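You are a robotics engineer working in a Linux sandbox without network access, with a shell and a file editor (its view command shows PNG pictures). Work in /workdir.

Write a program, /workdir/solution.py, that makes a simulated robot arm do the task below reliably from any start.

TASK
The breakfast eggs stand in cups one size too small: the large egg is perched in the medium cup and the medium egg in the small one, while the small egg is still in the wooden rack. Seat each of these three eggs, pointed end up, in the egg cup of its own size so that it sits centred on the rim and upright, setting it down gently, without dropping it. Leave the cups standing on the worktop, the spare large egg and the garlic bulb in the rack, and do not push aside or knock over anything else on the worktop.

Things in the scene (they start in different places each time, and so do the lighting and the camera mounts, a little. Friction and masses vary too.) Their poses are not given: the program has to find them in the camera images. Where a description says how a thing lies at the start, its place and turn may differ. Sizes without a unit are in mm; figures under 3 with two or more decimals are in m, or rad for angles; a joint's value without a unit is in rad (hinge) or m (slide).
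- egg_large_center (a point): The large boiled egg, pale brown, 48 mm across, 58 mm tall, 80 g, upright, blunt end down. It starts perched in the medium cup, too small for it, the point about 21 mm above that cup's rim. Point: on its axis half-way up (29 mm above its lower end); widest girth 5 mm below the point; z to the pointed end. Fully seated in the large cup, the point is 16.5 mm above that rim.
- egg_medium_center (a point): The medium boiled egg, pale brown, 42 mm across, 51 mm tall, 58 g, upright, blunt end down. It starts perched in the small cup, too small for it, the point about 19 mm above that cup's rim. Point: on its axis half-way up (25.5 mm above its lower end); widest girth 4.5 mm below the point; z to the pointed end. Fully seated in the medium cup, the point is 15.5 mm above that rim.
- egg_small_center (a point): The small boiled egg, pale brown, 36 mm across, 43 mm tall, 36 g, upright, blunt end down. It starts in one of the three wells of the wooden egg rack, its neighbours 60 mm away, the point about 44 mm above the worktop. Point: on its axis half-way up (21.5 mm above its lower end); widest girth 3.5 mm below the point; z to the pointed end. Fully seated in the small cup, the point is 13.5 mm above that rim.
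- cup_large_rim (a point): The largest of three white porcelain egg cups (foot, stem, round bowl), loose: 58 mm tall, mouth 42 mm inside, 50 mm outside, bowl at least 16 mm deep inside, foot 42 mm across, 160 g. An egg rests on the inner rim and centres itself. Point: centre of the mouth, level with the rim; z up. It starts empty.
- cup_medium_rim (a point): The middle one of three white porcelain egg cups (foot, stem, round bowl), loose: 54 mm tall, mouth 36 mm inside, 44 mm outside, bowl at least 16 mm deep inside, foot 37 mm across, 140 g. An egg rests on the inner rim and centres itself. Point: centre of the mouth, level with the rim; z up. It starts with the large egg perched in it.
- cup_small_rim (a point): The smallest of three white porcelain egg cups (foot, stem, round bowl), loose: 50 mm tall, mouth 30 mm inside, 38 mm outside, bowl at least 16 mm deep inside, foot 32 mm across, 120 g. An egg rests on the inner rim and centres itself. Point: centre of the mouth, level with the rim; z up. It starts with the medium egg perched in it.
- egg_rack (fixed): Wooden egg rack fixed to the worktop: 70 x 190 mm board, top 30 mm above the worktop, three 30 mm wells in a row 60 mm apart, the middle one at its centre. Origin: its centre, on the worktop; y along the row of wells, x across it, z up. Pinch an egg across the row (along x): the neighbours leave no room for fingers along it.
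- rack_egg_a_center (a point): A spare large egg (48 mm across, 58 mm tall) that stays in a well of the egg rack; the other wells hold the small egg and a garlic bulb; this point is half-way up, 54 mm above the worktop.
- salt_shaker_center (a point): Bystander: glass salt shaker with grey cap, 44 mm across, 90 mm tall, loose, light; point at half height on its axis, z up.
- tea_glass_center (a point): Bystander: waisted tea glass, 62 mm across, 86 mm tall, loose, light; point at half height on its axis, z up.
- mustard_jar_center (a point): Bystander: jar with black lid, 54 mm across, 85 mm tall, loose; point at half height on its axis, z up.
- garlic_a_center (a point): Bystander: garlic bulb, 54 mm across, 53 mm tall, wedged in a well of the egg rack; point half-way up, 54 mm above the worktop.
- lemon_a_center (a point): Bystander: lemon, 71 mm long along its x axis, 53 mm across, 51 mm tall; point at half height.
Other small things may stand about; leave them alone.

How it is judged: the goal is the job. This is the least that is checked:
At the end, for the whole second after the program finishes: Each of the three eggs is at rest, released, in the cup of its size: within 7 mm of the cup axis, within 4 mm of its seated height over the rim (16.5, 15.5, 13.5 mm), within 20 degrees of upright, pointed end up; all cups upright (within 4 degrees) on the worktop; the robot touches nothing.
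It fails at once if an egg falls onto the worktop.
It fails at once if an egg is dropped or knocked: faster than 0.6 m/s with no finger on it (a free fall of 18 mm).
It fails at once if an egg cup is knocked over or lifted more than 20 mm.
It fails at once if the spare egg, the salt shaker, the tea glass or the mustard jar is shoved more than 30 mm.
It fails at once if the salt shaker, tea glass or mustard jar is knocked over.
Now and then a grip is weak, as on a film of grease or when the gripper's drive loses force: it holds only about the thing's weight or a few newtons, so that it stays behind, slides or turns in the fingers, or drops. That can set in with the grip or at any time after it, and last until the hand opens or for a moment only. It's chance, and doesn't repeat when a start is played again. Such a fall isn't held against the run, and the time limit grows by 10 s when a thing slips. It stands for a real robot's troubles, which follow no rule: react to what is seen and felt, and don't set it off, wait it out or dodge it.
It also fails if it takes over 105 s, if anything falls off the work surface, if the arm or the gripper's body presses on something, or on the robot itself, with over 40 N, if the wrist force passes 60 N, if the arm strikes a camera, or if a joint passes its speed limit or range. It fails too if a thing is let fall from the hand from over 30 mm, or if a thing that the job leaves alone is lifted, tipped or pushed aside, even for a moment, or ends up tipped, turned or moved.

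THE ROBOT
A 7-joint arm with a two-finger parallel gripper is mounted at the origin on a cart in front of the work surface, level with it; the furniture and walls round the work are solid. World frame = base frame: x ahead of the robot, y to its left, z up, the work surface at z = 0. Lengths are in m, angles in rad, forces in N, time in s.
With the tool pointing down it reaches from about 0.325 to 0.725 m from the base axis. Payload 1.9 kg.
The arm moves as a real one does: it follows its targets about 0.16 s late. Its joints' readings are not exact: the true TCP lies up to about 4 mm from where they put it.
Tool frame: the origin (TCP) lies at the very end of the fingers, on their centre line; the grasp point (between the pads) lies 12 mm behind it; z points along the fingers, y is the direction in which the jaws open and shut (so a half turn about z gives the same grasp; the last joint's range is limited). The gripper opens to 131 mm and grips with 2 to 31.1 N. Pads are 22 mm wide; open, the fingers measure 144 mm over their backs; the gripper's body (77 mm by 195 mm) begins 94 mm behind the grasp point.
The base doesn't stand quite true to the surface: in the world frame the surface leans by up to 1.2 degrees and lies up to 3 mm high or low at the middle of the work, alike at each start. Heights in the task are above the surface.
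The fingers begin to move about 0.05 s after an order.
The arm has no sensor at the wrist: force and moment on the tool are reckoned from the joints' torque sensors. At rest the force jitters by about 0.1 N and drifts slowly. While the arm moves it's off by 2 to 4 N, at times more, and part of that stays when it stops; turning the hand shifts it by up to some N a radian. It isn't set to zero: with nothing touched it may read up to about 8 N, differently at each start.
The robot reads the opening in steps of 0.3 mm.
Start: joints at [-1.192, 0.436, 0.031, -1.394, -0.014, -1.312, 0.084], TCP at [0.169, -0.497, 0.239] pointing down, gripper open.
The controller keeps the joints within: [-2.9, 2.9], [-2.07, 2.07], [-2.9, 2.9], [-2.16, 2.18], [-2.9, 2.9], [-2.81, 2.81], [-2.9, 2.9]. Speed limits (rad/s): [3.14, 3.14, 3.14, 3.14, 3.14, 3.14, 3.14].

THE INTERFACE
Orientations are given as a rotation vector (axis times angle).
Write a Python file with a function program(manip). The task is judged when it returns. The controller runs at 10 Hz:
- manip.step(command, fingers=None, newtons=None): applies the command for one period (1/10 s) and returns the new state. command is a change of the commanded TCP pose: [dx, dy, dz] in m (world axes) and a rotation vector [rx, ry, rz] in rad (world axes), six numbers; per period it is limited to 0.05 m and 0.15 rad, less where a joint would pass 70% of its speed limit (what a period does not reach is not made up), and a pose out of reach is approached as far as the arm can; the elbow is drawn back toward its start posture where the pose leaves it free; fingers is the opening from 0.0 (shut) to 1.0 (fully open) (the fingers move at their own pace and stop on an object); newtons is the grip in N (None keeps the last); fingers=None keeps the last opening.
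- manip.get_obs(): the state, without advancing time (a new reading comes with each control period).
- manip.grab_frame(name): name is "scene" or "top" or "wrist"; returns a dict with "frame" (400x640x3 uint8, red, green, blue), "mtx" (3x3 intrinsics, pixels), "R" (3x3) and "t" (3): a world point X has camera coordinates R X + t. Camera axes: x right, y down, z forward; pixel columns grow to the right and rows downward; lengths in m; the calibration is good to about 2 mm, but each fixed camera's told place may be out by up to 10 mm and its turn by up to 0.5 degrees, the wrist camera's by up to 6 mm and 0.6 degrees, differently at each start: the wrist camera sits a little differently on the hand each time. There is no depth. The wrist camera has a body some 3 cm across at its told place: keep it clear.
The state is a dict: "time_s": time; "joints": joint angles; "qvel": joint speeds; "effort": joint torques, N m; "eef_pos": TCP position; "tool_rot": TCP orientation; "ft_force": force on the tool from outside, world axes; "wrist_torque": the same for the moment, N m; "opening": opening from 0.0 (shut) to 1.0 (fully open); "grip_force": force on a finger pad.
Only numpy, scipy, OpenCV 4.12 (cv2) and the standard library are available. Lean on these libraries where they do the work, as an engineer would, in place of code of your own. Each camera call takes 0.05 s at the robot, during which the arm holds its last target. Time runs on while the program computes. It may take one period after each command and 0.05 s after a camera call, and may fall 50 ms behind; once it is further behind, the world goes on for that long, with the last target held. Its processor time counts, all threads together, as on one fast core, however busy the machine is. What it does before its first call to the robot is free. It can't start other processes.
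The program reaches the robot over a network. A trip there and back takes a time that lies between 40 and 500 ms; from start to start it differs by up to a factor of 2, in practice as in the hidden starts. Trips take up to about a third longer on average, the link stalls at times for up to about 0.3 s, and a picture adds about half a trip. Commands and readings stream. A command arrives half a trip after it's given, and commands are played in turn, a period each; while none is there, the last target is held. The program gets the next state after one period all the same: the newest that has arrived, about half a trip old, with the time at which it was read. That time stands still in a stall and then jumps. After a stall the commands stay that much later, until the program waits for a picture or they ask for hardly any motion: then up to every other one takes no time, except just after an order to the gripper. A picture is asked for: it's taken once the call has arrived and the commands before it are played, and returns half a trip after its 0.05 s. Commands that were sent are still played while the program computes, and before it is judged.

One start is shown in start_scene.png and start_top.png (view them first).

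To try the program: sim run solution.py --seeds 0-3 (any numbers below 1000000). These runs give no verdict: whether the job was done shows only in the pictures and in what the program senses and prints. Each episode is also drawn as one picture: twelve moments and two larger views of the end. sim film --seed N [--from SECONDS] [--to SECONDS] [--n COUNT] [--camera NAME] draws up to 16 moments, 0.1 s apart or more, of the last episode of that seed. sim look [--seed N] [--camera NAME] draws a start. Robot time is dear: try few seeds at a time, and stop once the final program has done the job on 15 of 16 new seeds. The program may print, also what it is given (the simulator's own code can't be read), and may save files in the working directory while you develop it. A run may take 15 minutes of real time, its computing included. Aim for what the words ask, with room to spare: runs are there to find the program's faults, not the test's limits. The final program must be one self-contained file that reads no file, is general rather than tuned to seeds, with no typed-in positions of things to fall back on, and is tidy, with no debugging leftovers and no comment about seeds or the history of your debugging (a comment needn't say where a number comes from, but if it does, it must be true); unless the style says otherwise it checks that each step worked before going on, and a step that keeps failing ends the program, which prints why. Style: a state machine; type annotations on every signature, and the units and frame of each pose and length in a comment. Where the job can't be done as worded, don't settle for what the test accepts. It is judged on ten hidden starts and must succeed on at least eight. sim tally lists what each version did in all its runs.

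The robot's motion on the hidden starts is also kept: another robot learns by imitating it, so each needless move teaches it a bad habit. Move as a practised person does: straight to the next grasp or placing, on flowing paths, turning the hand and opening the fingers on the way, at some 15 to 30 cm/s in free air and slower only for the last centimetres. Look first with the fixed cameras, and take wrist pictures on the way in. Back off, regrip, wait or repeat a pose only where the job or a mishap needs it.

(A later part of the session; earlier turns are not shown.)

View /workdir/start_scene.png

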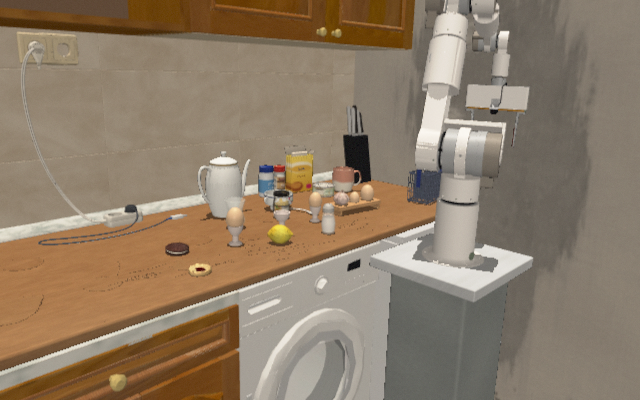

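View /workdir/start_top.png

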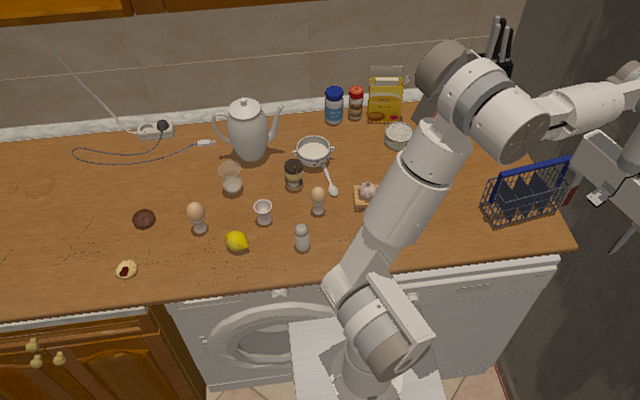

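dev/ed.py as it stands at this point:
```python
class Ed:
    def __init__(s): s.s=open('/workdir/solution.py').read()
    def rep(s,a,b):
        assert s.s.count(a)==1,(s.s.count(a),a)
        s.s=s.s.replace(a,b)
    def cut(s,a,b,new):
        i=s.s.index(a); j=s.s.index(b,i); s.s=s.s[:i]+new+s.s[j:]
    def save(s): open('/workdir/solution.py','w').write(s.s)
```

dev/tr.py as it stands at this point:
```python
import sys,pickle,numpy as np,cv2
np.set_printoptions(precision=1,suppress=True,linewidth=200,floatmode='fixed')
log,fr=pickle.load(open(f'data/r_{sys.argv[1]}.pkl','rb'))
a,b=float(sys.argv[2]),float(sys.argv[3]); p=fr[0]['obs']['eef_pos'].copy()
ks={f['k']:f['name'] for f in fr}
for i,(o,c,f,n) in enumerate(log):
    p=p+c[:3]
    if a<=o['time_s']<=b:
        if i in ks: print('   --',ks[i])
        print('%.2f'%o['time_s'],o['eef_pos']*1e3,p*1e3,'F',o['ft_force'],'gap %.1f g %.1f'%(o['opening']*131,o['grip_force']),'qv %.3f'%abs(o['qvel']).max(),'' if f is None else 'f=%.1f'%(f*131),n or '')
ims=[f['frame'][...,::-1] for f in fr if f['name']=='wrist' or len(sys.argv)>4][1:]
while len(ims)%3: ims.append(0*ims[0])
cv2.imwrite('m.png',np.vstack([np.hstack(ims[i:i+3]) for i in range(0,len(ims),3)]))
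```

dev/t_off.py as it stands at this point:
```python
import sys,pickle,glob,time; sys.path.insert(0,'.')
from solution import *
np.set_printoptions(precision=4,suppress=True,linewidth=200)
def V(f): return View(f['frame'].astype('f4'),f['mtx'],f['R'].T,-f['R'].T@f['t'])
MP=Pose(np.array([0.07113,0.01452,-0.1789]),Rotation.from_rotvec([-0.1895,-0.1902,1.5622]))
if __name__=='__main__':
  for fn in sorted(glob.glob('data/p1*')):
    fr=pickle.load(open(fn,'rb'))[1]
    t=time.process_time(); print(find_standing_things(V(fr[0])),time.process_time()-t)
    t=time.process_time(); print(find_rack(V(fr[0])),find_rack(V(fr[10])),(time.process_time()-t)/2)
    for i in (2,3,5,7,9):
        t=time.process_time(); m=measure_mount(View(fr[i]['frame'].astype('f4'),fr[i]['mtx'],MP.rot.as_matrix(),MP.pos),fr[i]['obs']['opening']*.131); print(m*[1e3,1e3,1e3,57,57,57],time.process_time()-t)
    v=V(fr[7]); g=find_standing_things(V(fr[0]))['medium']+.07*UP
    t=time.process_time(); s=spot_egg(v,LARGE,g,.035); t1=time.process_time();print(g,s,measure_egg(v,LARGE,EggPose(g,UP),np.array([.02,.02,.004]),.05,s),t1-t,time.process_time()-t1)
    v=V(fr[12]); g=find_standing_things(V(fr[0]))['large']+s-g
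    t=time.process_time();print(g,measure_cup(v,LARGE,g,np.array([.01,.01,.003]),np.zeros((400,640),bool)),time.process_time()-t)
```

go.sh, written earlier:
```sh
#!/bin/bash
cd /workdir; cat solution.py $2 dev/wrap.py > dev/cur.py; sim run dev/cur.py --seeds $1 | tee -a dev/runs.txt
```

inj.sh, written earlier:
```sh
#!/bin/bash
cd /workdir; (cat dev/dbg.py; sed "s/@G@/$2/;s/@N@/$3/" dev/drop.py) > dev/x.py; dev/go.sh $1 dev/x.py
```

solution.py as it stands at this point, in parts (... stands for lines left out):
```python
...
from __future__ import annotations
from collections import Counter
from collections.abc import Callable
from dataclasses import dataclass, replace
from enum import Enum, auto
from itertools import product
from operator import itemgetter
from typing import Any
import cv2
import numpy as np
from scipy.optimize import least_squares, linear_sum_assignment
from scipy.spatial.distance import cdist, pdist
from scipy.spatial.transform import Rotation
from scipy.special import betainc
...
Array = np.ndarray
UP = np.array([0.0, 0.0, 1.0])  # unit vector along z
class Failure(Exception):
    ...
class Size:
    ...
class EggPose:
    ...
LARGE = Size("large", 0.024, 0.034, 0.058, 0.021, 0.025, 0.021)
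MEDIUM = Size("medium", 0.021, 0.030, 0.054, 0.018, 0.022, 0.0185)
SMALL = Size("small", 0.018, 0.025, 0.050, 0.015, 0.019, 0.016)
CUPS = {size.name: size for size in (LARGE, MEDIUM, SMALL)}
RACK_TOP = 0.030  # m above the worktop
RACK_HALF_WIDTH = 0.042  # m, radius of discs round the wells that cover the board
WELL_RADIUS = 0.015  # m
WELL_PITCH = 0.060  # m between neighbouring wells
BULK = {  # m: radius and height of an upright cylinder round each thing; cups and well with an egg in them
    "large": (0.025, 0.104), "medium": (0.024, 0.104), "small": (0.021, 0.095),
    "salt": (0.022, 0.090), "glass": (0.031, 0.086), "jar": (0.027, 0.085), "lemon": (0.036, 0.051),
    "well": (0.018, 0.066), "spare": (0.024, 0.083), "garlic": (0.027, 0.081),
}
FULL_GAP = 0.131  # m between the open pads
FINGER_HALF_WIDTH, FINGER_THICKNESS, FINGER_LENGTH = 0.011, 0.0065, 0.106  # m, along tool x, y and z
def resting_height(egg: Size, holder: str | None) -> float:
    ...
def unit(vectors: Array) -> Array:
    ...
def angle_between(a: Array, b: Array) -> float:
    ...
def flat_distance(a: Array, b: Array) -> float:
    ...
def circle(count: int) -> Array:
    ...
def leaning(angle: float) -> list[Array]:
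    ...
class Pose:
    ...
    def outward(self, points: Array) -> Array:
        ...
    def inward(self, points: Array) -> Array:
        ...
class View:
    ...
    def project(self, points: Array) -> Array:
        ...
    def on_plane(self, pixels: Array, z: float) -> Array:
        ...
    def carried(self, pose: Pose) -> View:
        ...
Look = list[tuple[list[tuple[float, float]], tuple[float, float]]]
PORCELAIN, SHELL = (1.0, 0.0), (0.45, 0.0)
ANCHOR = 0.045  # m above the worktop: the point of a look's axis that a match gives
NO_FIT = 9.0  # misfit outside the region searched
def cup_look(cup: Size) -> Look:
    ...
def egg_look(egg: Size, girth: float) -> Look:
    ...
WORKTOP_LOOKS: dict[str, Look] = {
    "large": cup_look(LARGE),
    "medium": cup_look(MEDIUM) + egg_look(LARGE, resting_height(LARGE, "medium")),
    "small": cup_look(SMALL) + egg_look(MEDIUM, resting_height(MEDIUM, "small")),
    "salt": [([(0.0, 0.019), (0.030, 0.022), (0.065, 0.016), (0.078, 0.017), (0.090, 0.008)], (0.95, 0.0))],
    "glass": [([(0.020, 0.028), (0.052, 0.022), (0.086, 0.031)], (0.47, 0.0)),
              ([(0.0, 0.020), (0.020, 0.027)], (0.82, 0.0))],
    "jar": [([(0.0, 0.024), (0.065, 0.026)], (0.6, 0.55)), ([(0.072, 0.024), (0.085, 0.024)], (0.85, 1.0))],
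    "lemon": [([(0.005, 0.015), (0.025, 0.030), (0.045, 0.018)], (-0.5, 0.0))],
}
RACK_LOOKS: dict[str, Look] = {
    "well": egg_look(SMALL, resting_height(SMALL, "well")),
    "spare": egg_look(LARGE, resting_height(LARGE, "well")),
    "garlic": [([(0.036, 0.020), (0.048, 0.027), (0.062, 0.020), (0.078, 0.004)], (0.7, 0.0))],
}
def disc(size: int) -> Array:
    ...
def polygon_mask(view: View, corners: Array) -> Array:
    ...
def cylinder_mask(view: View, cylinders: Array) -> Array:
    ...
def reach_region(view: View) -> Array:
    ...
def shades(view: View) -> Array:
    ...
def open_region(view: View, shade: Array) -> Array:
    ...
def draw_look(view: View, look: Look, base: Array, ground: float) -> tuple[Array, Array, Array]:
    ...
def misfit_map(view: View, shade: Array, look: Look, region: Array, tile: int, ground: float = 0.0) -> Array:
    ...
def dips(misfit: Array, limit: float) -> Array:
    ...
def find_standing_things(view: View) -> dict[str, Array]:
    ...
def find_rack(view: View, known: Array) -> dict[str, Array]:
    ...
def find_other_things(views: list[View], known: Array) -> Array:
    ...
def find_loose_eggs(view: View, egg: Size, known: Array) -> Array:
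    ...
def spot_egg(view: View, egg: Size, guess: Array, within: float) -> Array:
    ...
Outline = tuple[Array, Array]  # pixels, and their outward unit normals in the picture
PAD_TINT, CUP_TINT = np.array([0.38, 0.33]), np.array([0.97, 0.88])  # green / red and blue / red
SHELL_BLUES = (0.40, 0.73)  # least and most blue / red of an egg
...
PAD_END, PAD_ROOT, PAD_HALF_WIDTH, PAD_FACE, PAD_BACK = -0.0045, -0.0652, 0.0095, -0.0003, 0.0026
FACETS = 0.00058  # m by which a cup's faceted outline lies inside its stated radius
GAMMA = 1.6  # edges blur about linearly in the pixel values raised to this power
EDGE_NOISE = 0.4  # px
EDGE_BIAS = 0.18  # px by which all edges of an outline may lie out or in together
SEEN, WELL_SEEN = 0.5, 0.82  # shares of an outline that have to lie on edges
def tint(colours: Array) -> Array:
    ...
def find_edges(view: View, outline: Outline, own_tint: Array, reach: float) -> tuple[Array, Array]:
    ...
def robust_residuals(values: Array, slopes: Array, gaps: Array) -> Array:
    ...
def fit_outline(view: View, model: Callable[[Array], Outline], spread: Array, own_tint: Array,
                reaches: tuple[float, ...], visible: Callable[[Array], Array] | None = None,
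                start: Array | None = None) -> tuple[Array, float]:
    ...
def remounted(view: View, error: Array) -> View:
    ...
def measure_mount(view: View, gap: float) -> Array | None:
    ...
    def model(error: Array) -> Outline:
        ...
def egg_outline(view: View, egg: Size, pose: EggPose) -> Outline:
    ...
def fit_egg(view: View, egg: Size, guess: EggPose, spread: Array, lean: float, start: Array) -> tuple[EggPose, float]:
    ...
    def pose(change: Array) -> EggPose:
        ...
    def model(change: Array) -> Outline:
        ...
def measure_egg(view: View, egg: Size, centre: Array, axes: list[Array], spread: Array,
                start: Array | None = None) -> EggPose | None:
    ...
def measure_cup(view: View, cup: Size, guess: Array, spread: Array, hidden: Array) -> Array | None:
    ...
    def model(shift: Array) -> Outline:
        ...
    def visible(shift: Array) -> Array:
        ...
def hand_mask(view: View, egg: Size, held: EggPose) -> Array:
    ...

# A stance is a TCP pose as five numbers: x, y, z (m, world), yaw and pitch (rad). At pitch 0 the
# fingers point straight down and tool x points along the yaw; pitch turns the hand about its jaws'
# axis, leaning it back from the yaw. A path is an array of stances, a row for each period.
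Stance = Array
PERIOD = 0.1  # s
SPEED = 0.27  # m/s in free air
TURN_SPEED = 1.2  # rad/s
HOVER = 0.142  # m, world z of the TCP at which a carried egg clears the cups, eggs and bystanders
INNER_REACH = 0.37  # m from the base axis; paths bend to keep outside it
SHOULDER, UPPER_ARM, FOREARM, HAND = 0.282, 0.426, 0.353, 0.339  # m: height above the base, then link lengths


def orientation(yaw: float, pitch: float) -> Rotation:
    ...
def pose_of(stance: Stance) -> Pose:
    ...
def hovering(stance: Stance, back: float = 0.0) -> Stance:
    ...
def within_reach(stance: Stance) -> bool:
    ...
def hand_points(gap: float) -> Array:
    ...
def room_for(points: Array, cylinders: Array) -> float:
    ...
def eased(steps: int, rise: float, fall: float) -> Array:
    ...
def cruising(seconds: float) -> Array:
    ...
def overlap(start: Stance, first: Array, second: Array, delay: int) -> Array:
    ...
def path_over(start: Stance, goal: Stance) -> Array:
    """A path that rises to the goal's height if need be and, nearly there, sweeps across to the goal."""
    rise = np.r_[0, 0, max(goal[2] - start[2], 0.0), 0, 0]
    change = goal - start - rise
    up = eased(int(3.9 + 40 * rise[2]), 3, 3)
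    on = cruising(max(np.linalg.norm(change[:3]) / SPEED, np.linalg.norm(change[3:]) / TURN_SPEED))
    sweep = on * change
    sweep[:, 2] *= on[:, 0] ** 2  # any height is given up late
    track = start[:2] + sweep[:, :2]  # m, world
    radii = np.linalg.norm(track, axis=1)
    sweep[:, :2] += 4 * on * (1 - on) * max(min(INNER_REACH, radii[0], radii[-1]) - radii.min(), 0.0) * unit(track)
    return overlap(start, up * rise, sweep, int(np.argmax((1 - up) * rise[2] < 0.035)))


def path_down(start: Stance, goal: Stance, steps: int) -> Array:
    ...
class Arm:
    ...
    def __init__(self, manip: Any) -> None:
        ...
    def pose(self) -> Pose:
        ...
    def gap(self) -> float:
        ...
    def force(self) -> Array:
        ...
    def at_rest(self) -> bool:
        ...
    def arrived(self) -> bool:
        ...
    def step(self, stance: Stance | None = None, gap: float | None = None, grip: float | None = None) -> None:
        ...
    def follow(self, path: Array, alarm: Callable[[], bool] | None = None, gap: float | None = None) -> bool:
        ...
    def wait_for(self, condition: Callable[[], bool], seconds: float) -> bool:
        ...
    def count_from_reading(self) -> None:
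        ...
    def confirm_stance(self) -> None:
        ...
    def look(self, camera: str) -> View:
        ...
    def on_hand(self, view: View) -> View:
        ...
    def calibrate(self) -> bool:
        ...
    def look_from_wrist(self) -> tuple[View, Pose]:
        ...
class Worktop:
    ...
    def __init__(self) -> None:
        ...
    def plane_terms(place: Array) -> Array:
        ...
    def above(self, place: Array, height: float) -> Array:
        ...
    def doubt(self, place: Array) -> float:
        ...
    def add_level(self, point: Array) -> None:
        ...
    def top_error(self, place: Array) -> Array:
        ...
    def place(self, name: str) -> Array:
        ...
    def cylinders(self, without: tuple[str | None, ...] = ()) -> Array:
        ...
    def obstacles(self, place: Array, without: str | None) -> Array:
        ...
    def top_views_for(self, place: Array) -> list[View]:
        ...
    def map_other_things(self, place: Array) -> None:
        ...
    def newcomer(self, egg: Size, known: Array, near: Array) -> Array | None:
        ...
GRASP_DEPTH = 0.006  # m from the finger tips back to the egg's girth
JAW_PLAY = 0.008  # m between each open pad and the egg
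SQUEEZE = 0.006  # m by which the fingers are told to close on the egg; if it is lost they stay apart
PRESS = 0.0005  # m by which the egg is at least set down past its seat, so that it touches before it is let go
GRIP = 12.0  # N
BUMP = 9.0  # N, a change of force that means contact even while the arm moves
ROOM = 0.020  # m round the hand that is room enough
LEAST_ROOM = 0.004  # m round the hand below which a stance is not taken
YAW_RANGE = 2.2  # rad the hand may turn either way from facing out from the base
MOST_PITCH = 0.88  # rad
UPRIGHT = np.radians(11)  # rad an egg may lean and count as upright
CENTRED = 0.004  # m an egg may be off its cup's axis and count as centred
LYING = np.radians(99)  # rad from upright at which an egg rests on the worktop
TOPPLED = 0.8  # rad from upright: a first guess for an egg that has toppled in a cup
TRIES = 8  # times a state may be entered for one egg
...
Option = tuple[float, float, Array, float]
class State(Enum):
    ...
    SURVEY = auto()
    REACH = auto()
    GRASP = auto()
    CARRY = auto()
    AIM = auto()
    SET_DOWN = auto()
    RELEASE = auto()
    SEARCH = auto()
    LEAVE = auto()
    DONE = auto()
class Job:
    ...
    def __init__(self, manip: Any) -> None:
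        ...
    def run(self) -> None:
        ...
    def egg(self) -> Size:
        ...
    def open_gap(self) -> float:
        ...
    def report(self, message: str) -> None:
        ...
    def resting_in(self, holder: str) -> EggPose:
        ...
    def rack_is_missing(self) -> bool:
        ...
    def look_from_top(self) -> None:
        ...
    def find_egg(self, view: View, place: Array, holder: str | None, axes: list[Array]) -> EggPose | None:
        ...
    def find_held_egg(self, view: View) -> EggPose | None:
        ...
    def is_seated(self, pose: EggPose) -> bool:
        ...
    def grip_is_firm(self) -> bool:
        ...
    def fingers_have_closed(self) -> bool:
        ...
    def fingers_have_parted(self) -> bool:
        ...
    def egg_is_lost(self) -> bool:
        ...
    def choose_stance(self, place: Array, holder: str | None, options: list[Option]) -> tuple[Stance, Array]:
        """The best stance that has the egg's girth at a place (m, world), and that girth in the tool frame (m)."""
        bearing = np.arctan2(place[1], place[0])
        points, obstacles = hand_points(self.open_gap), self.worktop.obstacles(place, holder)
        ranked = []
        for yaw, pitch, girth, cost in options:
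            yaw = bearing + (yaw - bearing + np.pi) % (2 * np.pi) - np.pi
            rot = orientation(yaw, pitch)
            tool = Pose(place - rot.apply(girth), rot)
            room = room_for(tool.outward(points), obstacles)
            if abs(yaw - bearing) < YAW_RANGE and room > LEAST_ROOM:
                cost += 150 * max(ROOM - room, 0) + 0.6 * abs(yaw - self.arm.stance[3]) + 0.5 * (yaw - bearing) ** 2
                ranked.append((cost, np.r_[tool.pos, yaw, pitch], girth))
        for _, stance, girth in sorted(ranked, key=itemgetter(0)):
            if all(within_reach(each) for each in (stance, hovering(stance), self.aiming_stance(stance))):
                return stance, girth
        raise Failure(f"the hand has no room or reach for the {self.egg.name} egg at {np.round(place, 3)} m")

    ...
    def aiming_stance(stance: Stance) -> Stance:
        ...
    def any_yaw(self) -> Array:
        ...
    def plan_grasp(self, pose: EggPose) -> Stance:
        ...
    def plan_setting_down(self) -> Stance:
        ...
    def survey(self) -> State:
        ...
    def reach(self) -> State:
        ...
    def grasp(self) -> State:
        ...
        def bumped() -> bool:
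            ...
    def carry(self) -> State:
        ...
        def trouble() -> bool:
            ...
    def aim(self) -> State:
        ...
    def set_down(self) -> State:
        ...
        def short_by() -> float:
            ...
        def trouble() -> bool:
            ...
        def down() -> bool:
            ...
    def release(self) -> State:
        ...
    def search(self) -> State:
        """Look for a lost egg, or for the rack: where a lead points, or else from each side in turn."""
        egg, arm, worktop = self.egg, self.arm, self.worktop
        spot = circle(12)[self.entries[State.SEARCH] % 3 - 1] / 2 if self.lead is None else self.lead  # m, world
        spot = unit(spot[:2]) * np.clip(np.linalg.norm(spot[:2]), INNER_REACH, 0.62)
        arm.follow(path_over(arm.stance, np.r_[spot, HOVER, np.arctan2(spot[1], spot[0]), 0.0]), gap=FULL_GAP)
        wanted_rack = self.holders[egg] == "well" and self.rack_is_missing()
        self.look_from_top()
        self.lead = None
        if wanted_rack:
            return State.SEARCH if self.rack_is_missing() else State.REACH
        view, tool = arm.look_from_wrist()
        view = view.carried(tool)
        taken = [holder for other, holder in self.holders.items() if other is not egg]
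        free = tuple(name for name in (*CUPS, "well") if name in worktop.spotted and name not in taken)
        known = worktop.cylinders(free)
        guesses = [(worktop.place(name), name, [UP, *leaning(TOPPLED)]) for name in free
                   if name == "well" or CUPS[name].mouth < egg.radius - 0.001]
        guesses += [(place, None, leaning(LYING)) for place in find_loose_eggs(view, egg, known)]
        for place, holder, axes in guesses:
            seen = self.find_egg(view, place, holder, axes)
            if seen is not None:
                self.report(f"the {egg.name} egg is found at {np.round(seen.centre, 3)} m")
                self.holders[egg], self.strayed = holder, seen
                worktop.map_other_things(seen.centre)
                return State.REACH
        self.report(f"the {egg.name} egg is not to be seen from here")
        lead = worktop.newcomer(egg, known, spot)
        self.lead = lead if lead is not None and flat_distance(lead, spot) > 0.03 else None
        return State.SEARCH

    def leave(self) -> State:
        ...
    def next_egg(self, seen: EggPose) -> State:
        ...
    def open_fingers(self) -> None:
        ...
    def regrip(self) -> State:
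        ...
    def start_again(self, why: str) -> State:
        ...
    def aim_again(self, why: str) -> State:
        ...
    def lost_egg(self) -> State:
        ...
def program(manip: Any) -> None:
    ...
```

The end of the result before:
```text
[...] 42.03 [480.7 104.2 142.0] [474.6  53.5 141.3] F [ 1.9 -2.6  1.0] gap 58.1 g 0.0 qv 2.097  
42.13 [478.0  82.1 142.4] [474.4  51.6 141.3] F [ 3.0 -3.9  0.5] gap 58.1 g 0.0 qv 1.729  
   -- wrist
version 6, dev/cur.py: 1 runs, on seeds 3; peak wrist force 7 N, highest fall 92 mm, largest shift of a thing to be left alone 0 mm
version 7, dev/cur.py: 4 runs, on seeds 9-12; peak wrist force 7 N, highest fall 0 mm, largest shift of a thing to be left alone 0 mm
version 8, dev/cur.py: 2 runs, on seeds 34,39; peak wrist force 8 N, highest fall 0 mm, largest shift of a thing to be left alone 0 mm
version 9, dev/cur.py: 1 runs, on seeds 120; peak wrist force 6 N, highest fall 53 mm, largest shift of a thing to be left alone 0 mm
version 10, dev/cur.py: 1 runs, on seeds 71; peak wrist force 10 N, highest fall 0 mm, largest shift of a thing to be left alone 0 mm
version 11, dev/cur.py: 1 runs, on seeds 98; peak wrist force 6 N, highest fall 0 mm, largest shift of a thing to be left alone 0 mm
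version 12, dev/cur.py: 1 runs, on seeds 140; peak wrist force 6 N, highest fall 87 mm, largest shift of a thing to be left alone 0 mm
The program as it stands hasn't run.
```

```bash
cd /workdir && python3 - <<'E'
import sys; sys.path.insert(0,'dev')
from ed import Ed
e=Ed()
e.rep("TURN_SPEED = 1.2  # rad/s","TURN_SPEEDS = (1.2, 0.65)  # rad/s of yaw and of pitch")
e.rep("np.linalg.norm(change[3:]) / TURN_SPEED))","np.linalg.norm(change[3:] / TURN_SPEEDS)))")
e.rep("""        bearing = np.arctan2(place[1], place[0])
        points,""","""        if any(pitch for _, pitch, _, _ in options):
            self.worktop.map_other_things(place)
        bearing = np.arctan2(place[1], place[0])
        points,""")
e.rep("""                worktop.map_other_things(seen.centre)
""","")
e.save()
E
cat > dev/slide.py <<'E'

# development only: the large egg is taken 13 mm too high, the medium one with the hand leaning, unknown to the program
_grasp=Job.grasp; _done=set()
def _g(self):
    if self.egg not in _done:
        _done.add(self.egg)
        if self.egg is LARGE: self.grasp_stance=self.grasp_stance+[0,0,.013,0,0]; print('INJECT slide')
        if self.egg is MEDIUM:
            c=pose_of(self.grasp_stance).outward(self.held.centre); a=self.grasp_stance[3:]+[0,-.5]
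            self.grasp_stance=np.r_[c-orientation(*a).apply(self.held.centre),a]; print('INJECT turn')
    return _grasp(self)
Job.grasp=_g
E
cat dev/dbg.py dev/slide.py > dev/x.py; dev/go.sh 39 dev/x.py; dev/inj.sh 16 1 10;  dev/inj.sh 51 2 23
```

```text
seed 39: ran (34.47 s, 0.33 s of it while the program computed)
  peaks (forces smoothed over 0.04 s; joint_speed as a share of its limit): {'wrist_N': 5.44, 'joint_speed': 0.4}
  printed:
      0.9 s:   choose_stance [0.4883 0.3741 0.0639 0.0655 0.    ] room 0.044
      5.2 s:   find_egg medium EggPose(centre=array([0.4872, 0.3789, 0.0693]), axis=array([ 0.015 , -0.0019,  0.9999])) d=[-0.0011  0.0048 -0.0006]
    INJECT slide
      6.4 s: the fingers did not close on the large egg's girth
      6.9 s:   choose_stance [0.4872 0.3789 0.0639 0.0655 0.    ] room 0.044
      7.9 s:   find_egg medium EggPose(centre=array([0.4872, 0.3791, 0.069 ]), axis=array([ 0.0122, -0.0073,  0.9999])) d=[-0.      0.0002 -0.0008]
      9.2 s:   choose_stance [0.5141 0.225  0.0636 0.0655 0.    ] room 0.021
     10.9 s:   find_held_egg EggPose(centre=array([ 0.0002, -0.0001, -0.0059]), axis=array([ 0.0228,  0.0173, -0.9996]))
              cup moved [-0.0006 -0.0001  0.0009]
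     12.2 s:   set_down State.RELEASE [ 0.0002 -0.0002  0.0008]
     12.8 s:   find_held_egg EggPose(centre=array([-0.    ,  0.0006, -0.0048]), axis=array([ 0.0046,  0.0162, -0.9999]))
     12.8 s: the large egg sits in its cup, 1.0 mm off its axis, leaning 1 degrees
     12.8 s:   choose_stance [0.5542 0.0498 0.0576 0.0655 0.    ] room 0.042
     14.6 s:   find_egg small EggPose(centre=array([0.5591, 0.0505, 0.0626]), axis=array([ 0.018 , -0.0089,  0.9998])) d=[ 0.005   0.0008 -0.0009]
    INJECT turn
     16.5 s:   choose_stance [0.4872 0.3789 0.057  0.0655 0.    ] room 0.046
     18.9 s:   find_held_egg EggPose(centre=array([-0.0007, -0.    , -0.0034]), axis=array([-0.4937,  0.007 , -0.8696]))
     18.9 s: the medium egg lies otherwise in the fingers than expected
     18.9 s:   choose_stance [ 0.4861  0.3791  0.0598 -0.1963 -0.5164] room 0.031
     18.9 s:   choose_stance [ 0.4861  0.3791  0.0598 -0.1963 -0.5164] room 0.031
     20.6 s:   find_held_egg EggPose(centre=array([-0.0007, -0.    , -0.003 ]), axis=array([-0.5198, -0.0017, -0.8543]))
              cup moved [-0.0005  0.0002  0.0006]
     21.9 s:   set_down State.RELEASE [ 0.0004 -0.0005  0.002 ]
     22.6 s:   find_held_egg EggPose(centre=array([-0.0016,  0.0004, -0.0061]), axis=array([-0.456 ,  0.0187, -0.8898]))
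     22.6 s: the medium egg sits in its cup, 1.2 mm off its axis, leaning 3 degrees
     22.6 s:   choose_stance [ 0.39   -0.2134  0.0306 -1.3534  0.    ] room 0.028
     25.9 s:   find_egg well EggPose(centre=array([ 0.386 , -0.2122,  0.0371]), axis=array([-0.0198,  0.003 ,  0.9998])) d=[-0.004   0.0012  0.0006]
     27.5 s:   choose_stance [ 0.5591  0.0505  0.0517 -0.568   0.    ] room 0.034
     30.0 s:   find_held_egg EggPose(centre=array([ 0.0001, -0.0001, -0.0076]), axis=array([-0.0161, -0.0027, -0.9999]))
              cup moved [-0.0005  0.0006  0.0003]
     31.4 s:   set_down State.RELEASE [ 0.0003 -0.0002  0.0008]
     32.3 s:   find_held_egg EggPose(centre=array([-0.0002,  0.0004, -0.0076]), axis=array([-0.0068,  0.0091, -0.9999]))
     32.3 s: the small egg sits in its cup, 0.6 mm off its axis, leaning 1 degrees
     33.0 s: all three eggs are seated
    WEAK []
    LOG /workdir/data/r_2183630.pkl
seed 39 drawn, picture: /workdir/pics/film_25_39.png
1 run
seed 16: ran (10.37 s, 2.09 s of it while the program computed)
  peaks (forces smoothed over 0.04 s; joint_speed as a share of its limit): {'wrist_N': 0.18, 'joint_speed': 0.02}
  printed:
      1.1 s: the finger pads are not clear in the wrist picture
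      2.3 s: the finger pads are not clear in the wrist picture
      3.4 s: the finger pads are not clear in the wrist picture
      4.5 s: the finger pads are not clear in the wrist picture
      5.6 s: the finger pads are not clear in the wrist picture
      6.7 s: the finger pads are not clear in the wrist picture
      7.8 s: the finger pads are not clear in the wrist picture
      9.0 s: the finger pads are not clear in the wrist picture
    Stopped: the step SURVEY keeps failing for the large egg
    WEAK []
    LOG /workdir/data/r_2184047.pkl
seed 16 drawn, picture: /workdir/pics/film_26_16.png
1 run
seed 51: ran (28.77 s, 0.3 s of it while the program computed)
  peaks (forces smoothed over 0.04 s; joint_speed as a share of its limit): {'wrist_N': 33.27, 'joint_speed': 0.41}
  printed:
      0.9 s:   choose_stance [ 0.5224  0.0642  0.0639 -0.4581  0.    ] room 0.026
      4.0 s:   find_egg medium EggPose(centre=array([0.5313, 0.0648, 0.0673]), axis=array([-0.0028, -0.0012,  1.    ])) d=[ 0.0089  0.0006 -0.0025]
      5.3 s:   choose_stance [0.4934 0.4105 0.0636 0.0655 0.    ] room 0.066
      7.6 s:   find_held_egg EggPose(centre=array([-0.0002, -0.0001, -0.0059]), axis=array([ 0.0252,  0.0115, -0.9996]))
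              cup moved [-0.0074 -0.0002  0.0024]
      8.9 s:   set_down State.RELEASE [ 0.0005 -0.0009  0.0014]
      9.4 s:   find_held_egg EggPose(centre=array([ 0.0003,  0.001 , -0.0077]), axis=array([ 0.0013,  0.015 , -0.9999]))
      9.4 s: the large egg sits in its cup, 1.0 mm off its axis, leaning 1 degrees
      9.4 s:   choose_stance [0.5143 0.2513 0.0571 0.0655 0.    ] room 0.029
     10.9 s:   find_egg small EggPose(centre=array([0.5152, 0.2528, 0.0629]), axis=array([ 0.003 , -0.0071,  1.    ])) d=[ 0.0009  0.0015 -0.0002]
     12.2 s:   choose_stance [0.5313 0.0648 0.0563 0.0655 0.    ] room 0.029
     13.9 s:   find_held_egg EggPose(centre=array([-0.0006, -0.0002, -0.0049]), axis=array([-0.0225,  0.0161, -0.9996]))
              cup moved [-0.0001  0.0003  0.0001]
    INJECT 14.375
     15.4 s: the medium egg met something above its seat
     15.4 s:   set_down State.CARRY [ 0.0054 -0.0004  0.01  ]
     15.4 s:   choose_stance [0.5318 0.065  0.0571 0.0655 0.    ] room 0.029
     16.4 s:   find_held_egg EggPose(centre=array([-0.0028, -0.0005,  0.0054]), axis=array([ 0.1285,  0.0676, -0.9894]))
              cup moved [-0.0013  0.0009  0.0001]
     17.6 s:   set_down State.RELEASE [ 0.     -0.0007  0.001 ]
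     18.2 s:   find_held_egg EggPose(centre=array([-0.0036,  0.0006,  0.0041]), axis=array([ 0.1839,  0.0351, -0.9823]))
     18.2 s: the medium egg sits in its cup, 1.1 mm off its axis, leaning 11 degrees
     18.2 s:   choose_stance [ 0.4717 -0.27    0.0303  1.1287  0.    ] room 0.033
     20.4 s:   find_egg well EggPose(centre=array([ 0.4756, -0.2754,  0.037 ]), axis=array([0.01  , 0.0098, 0.9999])) d=[ 0.004  -0.0055  0.0007]
     21.8 s:   choose_stance [0.5152 0.2528 0.052  0.9978 0.    ] room 0.037
     24.9 s:   find_held_egg EggPose(centre=array([-0.0012, -0.0002, -0.0055]), axis=array([-0.0333,  0.012 , -0.9994]))
              cup moved [0.0002 0.     0.0001]
     26.1 s:   set_down State.RELEASE [ 0.0002 -0.0006  0.0011]
     26.6 s:   find_held_egg EggPose(centre=array([-0.0023,  0.0004, -0.0066]), axis=array([-0.0339,  0.006 , -0.9994]))
     26.6 s: the small egg sits in its cup, 1.4 mm off its axis, leaning 2 degrees
     27.4 s: all three eggs are seated
    WEAK []
    LOG /workdir/data/r_2184780.pkl
seed 51 drawn, picture: /workdir/pics/film_27_51.png
1 run
```

```bash
cd /workdir && python3 dev/tr.py 2184780 13.9 16; cat > dev/t_m.py <<'E'
import sys; sys.path.insert(0,'dev')
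from t_off import *
import solution as S
fr=[f for f in pickle.load(open('data/r_2184047.pkl','rb'))[1] if f['name']=='wrist']
f=fr[0]; v=View(f['frame'].astype('f4'),f['mtx'],MP.rot.as_matrix(),MP.pos)
fe=S.find_edges; im=cv2.resize(f['frame'][...,::-1],None,fx=2,fy=2); ims=[]
def spy(view,o,t,r):
    e,c=fe(view,o,t,r); m=im.copy()
    for p,q,k in zip(o[0],e,c):
        cv2.circle(m,tuple((p*2).astype(int).tolist()),1,(255,255,0),-1)
        if k: cv2.circle(m,tuple((q*2).astype(int).tolist()),1,(0,255,0),-1)
    ims.append(m[350:]); return e,c
S.find_edges=spy
fo=S.fit_outline
def spy2(*a,**k):
    r=fo(*a,**k); print(r); return r
S.fit_outline=spy2
print(measure_mount(v,f['obs']['opening']*.131)); cv2.imwrite('m.png',np.vstack([ims[0],ims[1],ims[-1]]))
E
python3 dev/t_m.py
```

View /workdir/m.png

```text
   -- wrist
13.97 [531.4  65.8 142.7] [531.5  65.6 135.9] F [ 1.3 -0.8  1.8] gap 41.2 g 12.0 qv 0.017  
14.07 [531.4  65.7 142.6] [531.7  65.7 122.4] F [ 1.0 -0.5  1.5] gap 41.2 g 12.0 qv 0.005  
14.18 [532.1  65.5 141.1] [531.9  65.7 106.1] F [ 1.4 -1.6  2.9] gap 41.2 g 12.0 qv 0.115  
14.28 [532.5  65.1 132.8] [531.9  65.7  90.5] F [ 1.5 -1.3  1.4] gap 41.2 g 12.0 qv 0.264  
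14.38 [532.0  64.7 118.3] [531.9  65.7  77.3] F [ 1.7 -1.6  1.2] gap 41.2 g 12.0 qv 0.348  
14.47 [531.8  64.4 102.4] [531.9  65.7  67.6] F [ 2.6 -1.8  1.4] gap 41.2 g 12.0 qv 0.359 f=46.0 
14.57 [531.6  64.5  87.5] [531.9  65.7  61.2] F [ 0.7 -1.1  1.7] gap 42.8 g 0.0 qv 0.316 f=36.0 
14.68 [531.6  64.4  75.4] [531.9  65.7  57.7] F [ 1.8 -1.3  3.0] gap 44.1 g 0.0 qv 0.245  
14.78 [532.8  63.6  69.5] [531.9  65.7  56.3] F [-1.9 -1.2 15.7] gap 37.8 g 13.5 qv 0.127  
14.87 [535.4  63.8  69.3] [531.9  65.7  56.3] F [-4.4 -0.9 30.2] gap 37.8 g 15.6 qv 0.097  
14.97 [538.1  64.5  68.5] [531.9  65.7  56.3] F [-4.3 -0.4 35.5] gap 38.4 g 15.9 qv 0.036  
15.07 [538.6  64.6  67.6] [531.9  65.7  56.3] F [-3.0 -0.1 34.6] gap 38.4 g 15.2 qv 0.023  
15.18 [537.9  64.7  66.7] [531.9  65.7  56.3] F [-3.3 -0.2 32.1] gap 38.7 g 14.7 qv 0.012  
15.28 [537.4  64.7  66.1] [531.9  65.7  56.3] F [-4.1 -0.2 31.4] gap 38.7 g 14.4 qv 0.009  
15.38 [537.3  64.5  66.1] [531.9  65.7  56.3] F [-4.1 -0.5 31.9] gap 38.7 g 14.4 qv 0.004  
15.47 [537.1  64.7  65.9] [531.9  65.7  58.3] F [-4.3 -0.4 32.1] gap 38.7 g 14.5 qv 0.005  
15.57 [537.1  64.7  65.9] [531.9  65.7  68.7] F [-4.2 -0.3 31.6] gap 38.7 g 14.4 qv 0.003  
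15.68 [536.9  64.7  65.9] [531.9  65.7  87.7] F [-4.1 -0.1 29.9] gap 38.7 g 14.3 qv 0.031  
15.78 [533.9  64.7  66.0] [531.9  65.7 110.3] F [ 1.0 -0.5 10.4] gap 38.7 g 12.4 qv 0.103  
15.88 [529.5  64.3  72.1] [531.9  65.7 129.4] F [ 0.2 -2.3 -1.5] gap 38.7 g 11.6 qv 0.411  
15.97 [530.8  64.6  91.9] [531.9  65.7 139.8] F [ 0.5 -2.8  0.4] gap 38.7 g 11.6 qv 0.474  
(array([ 0.0028,  0.0006,  0.003 ,  0.0007,  0.0005, -0.0089]), 0.46065747144410973)
None
```

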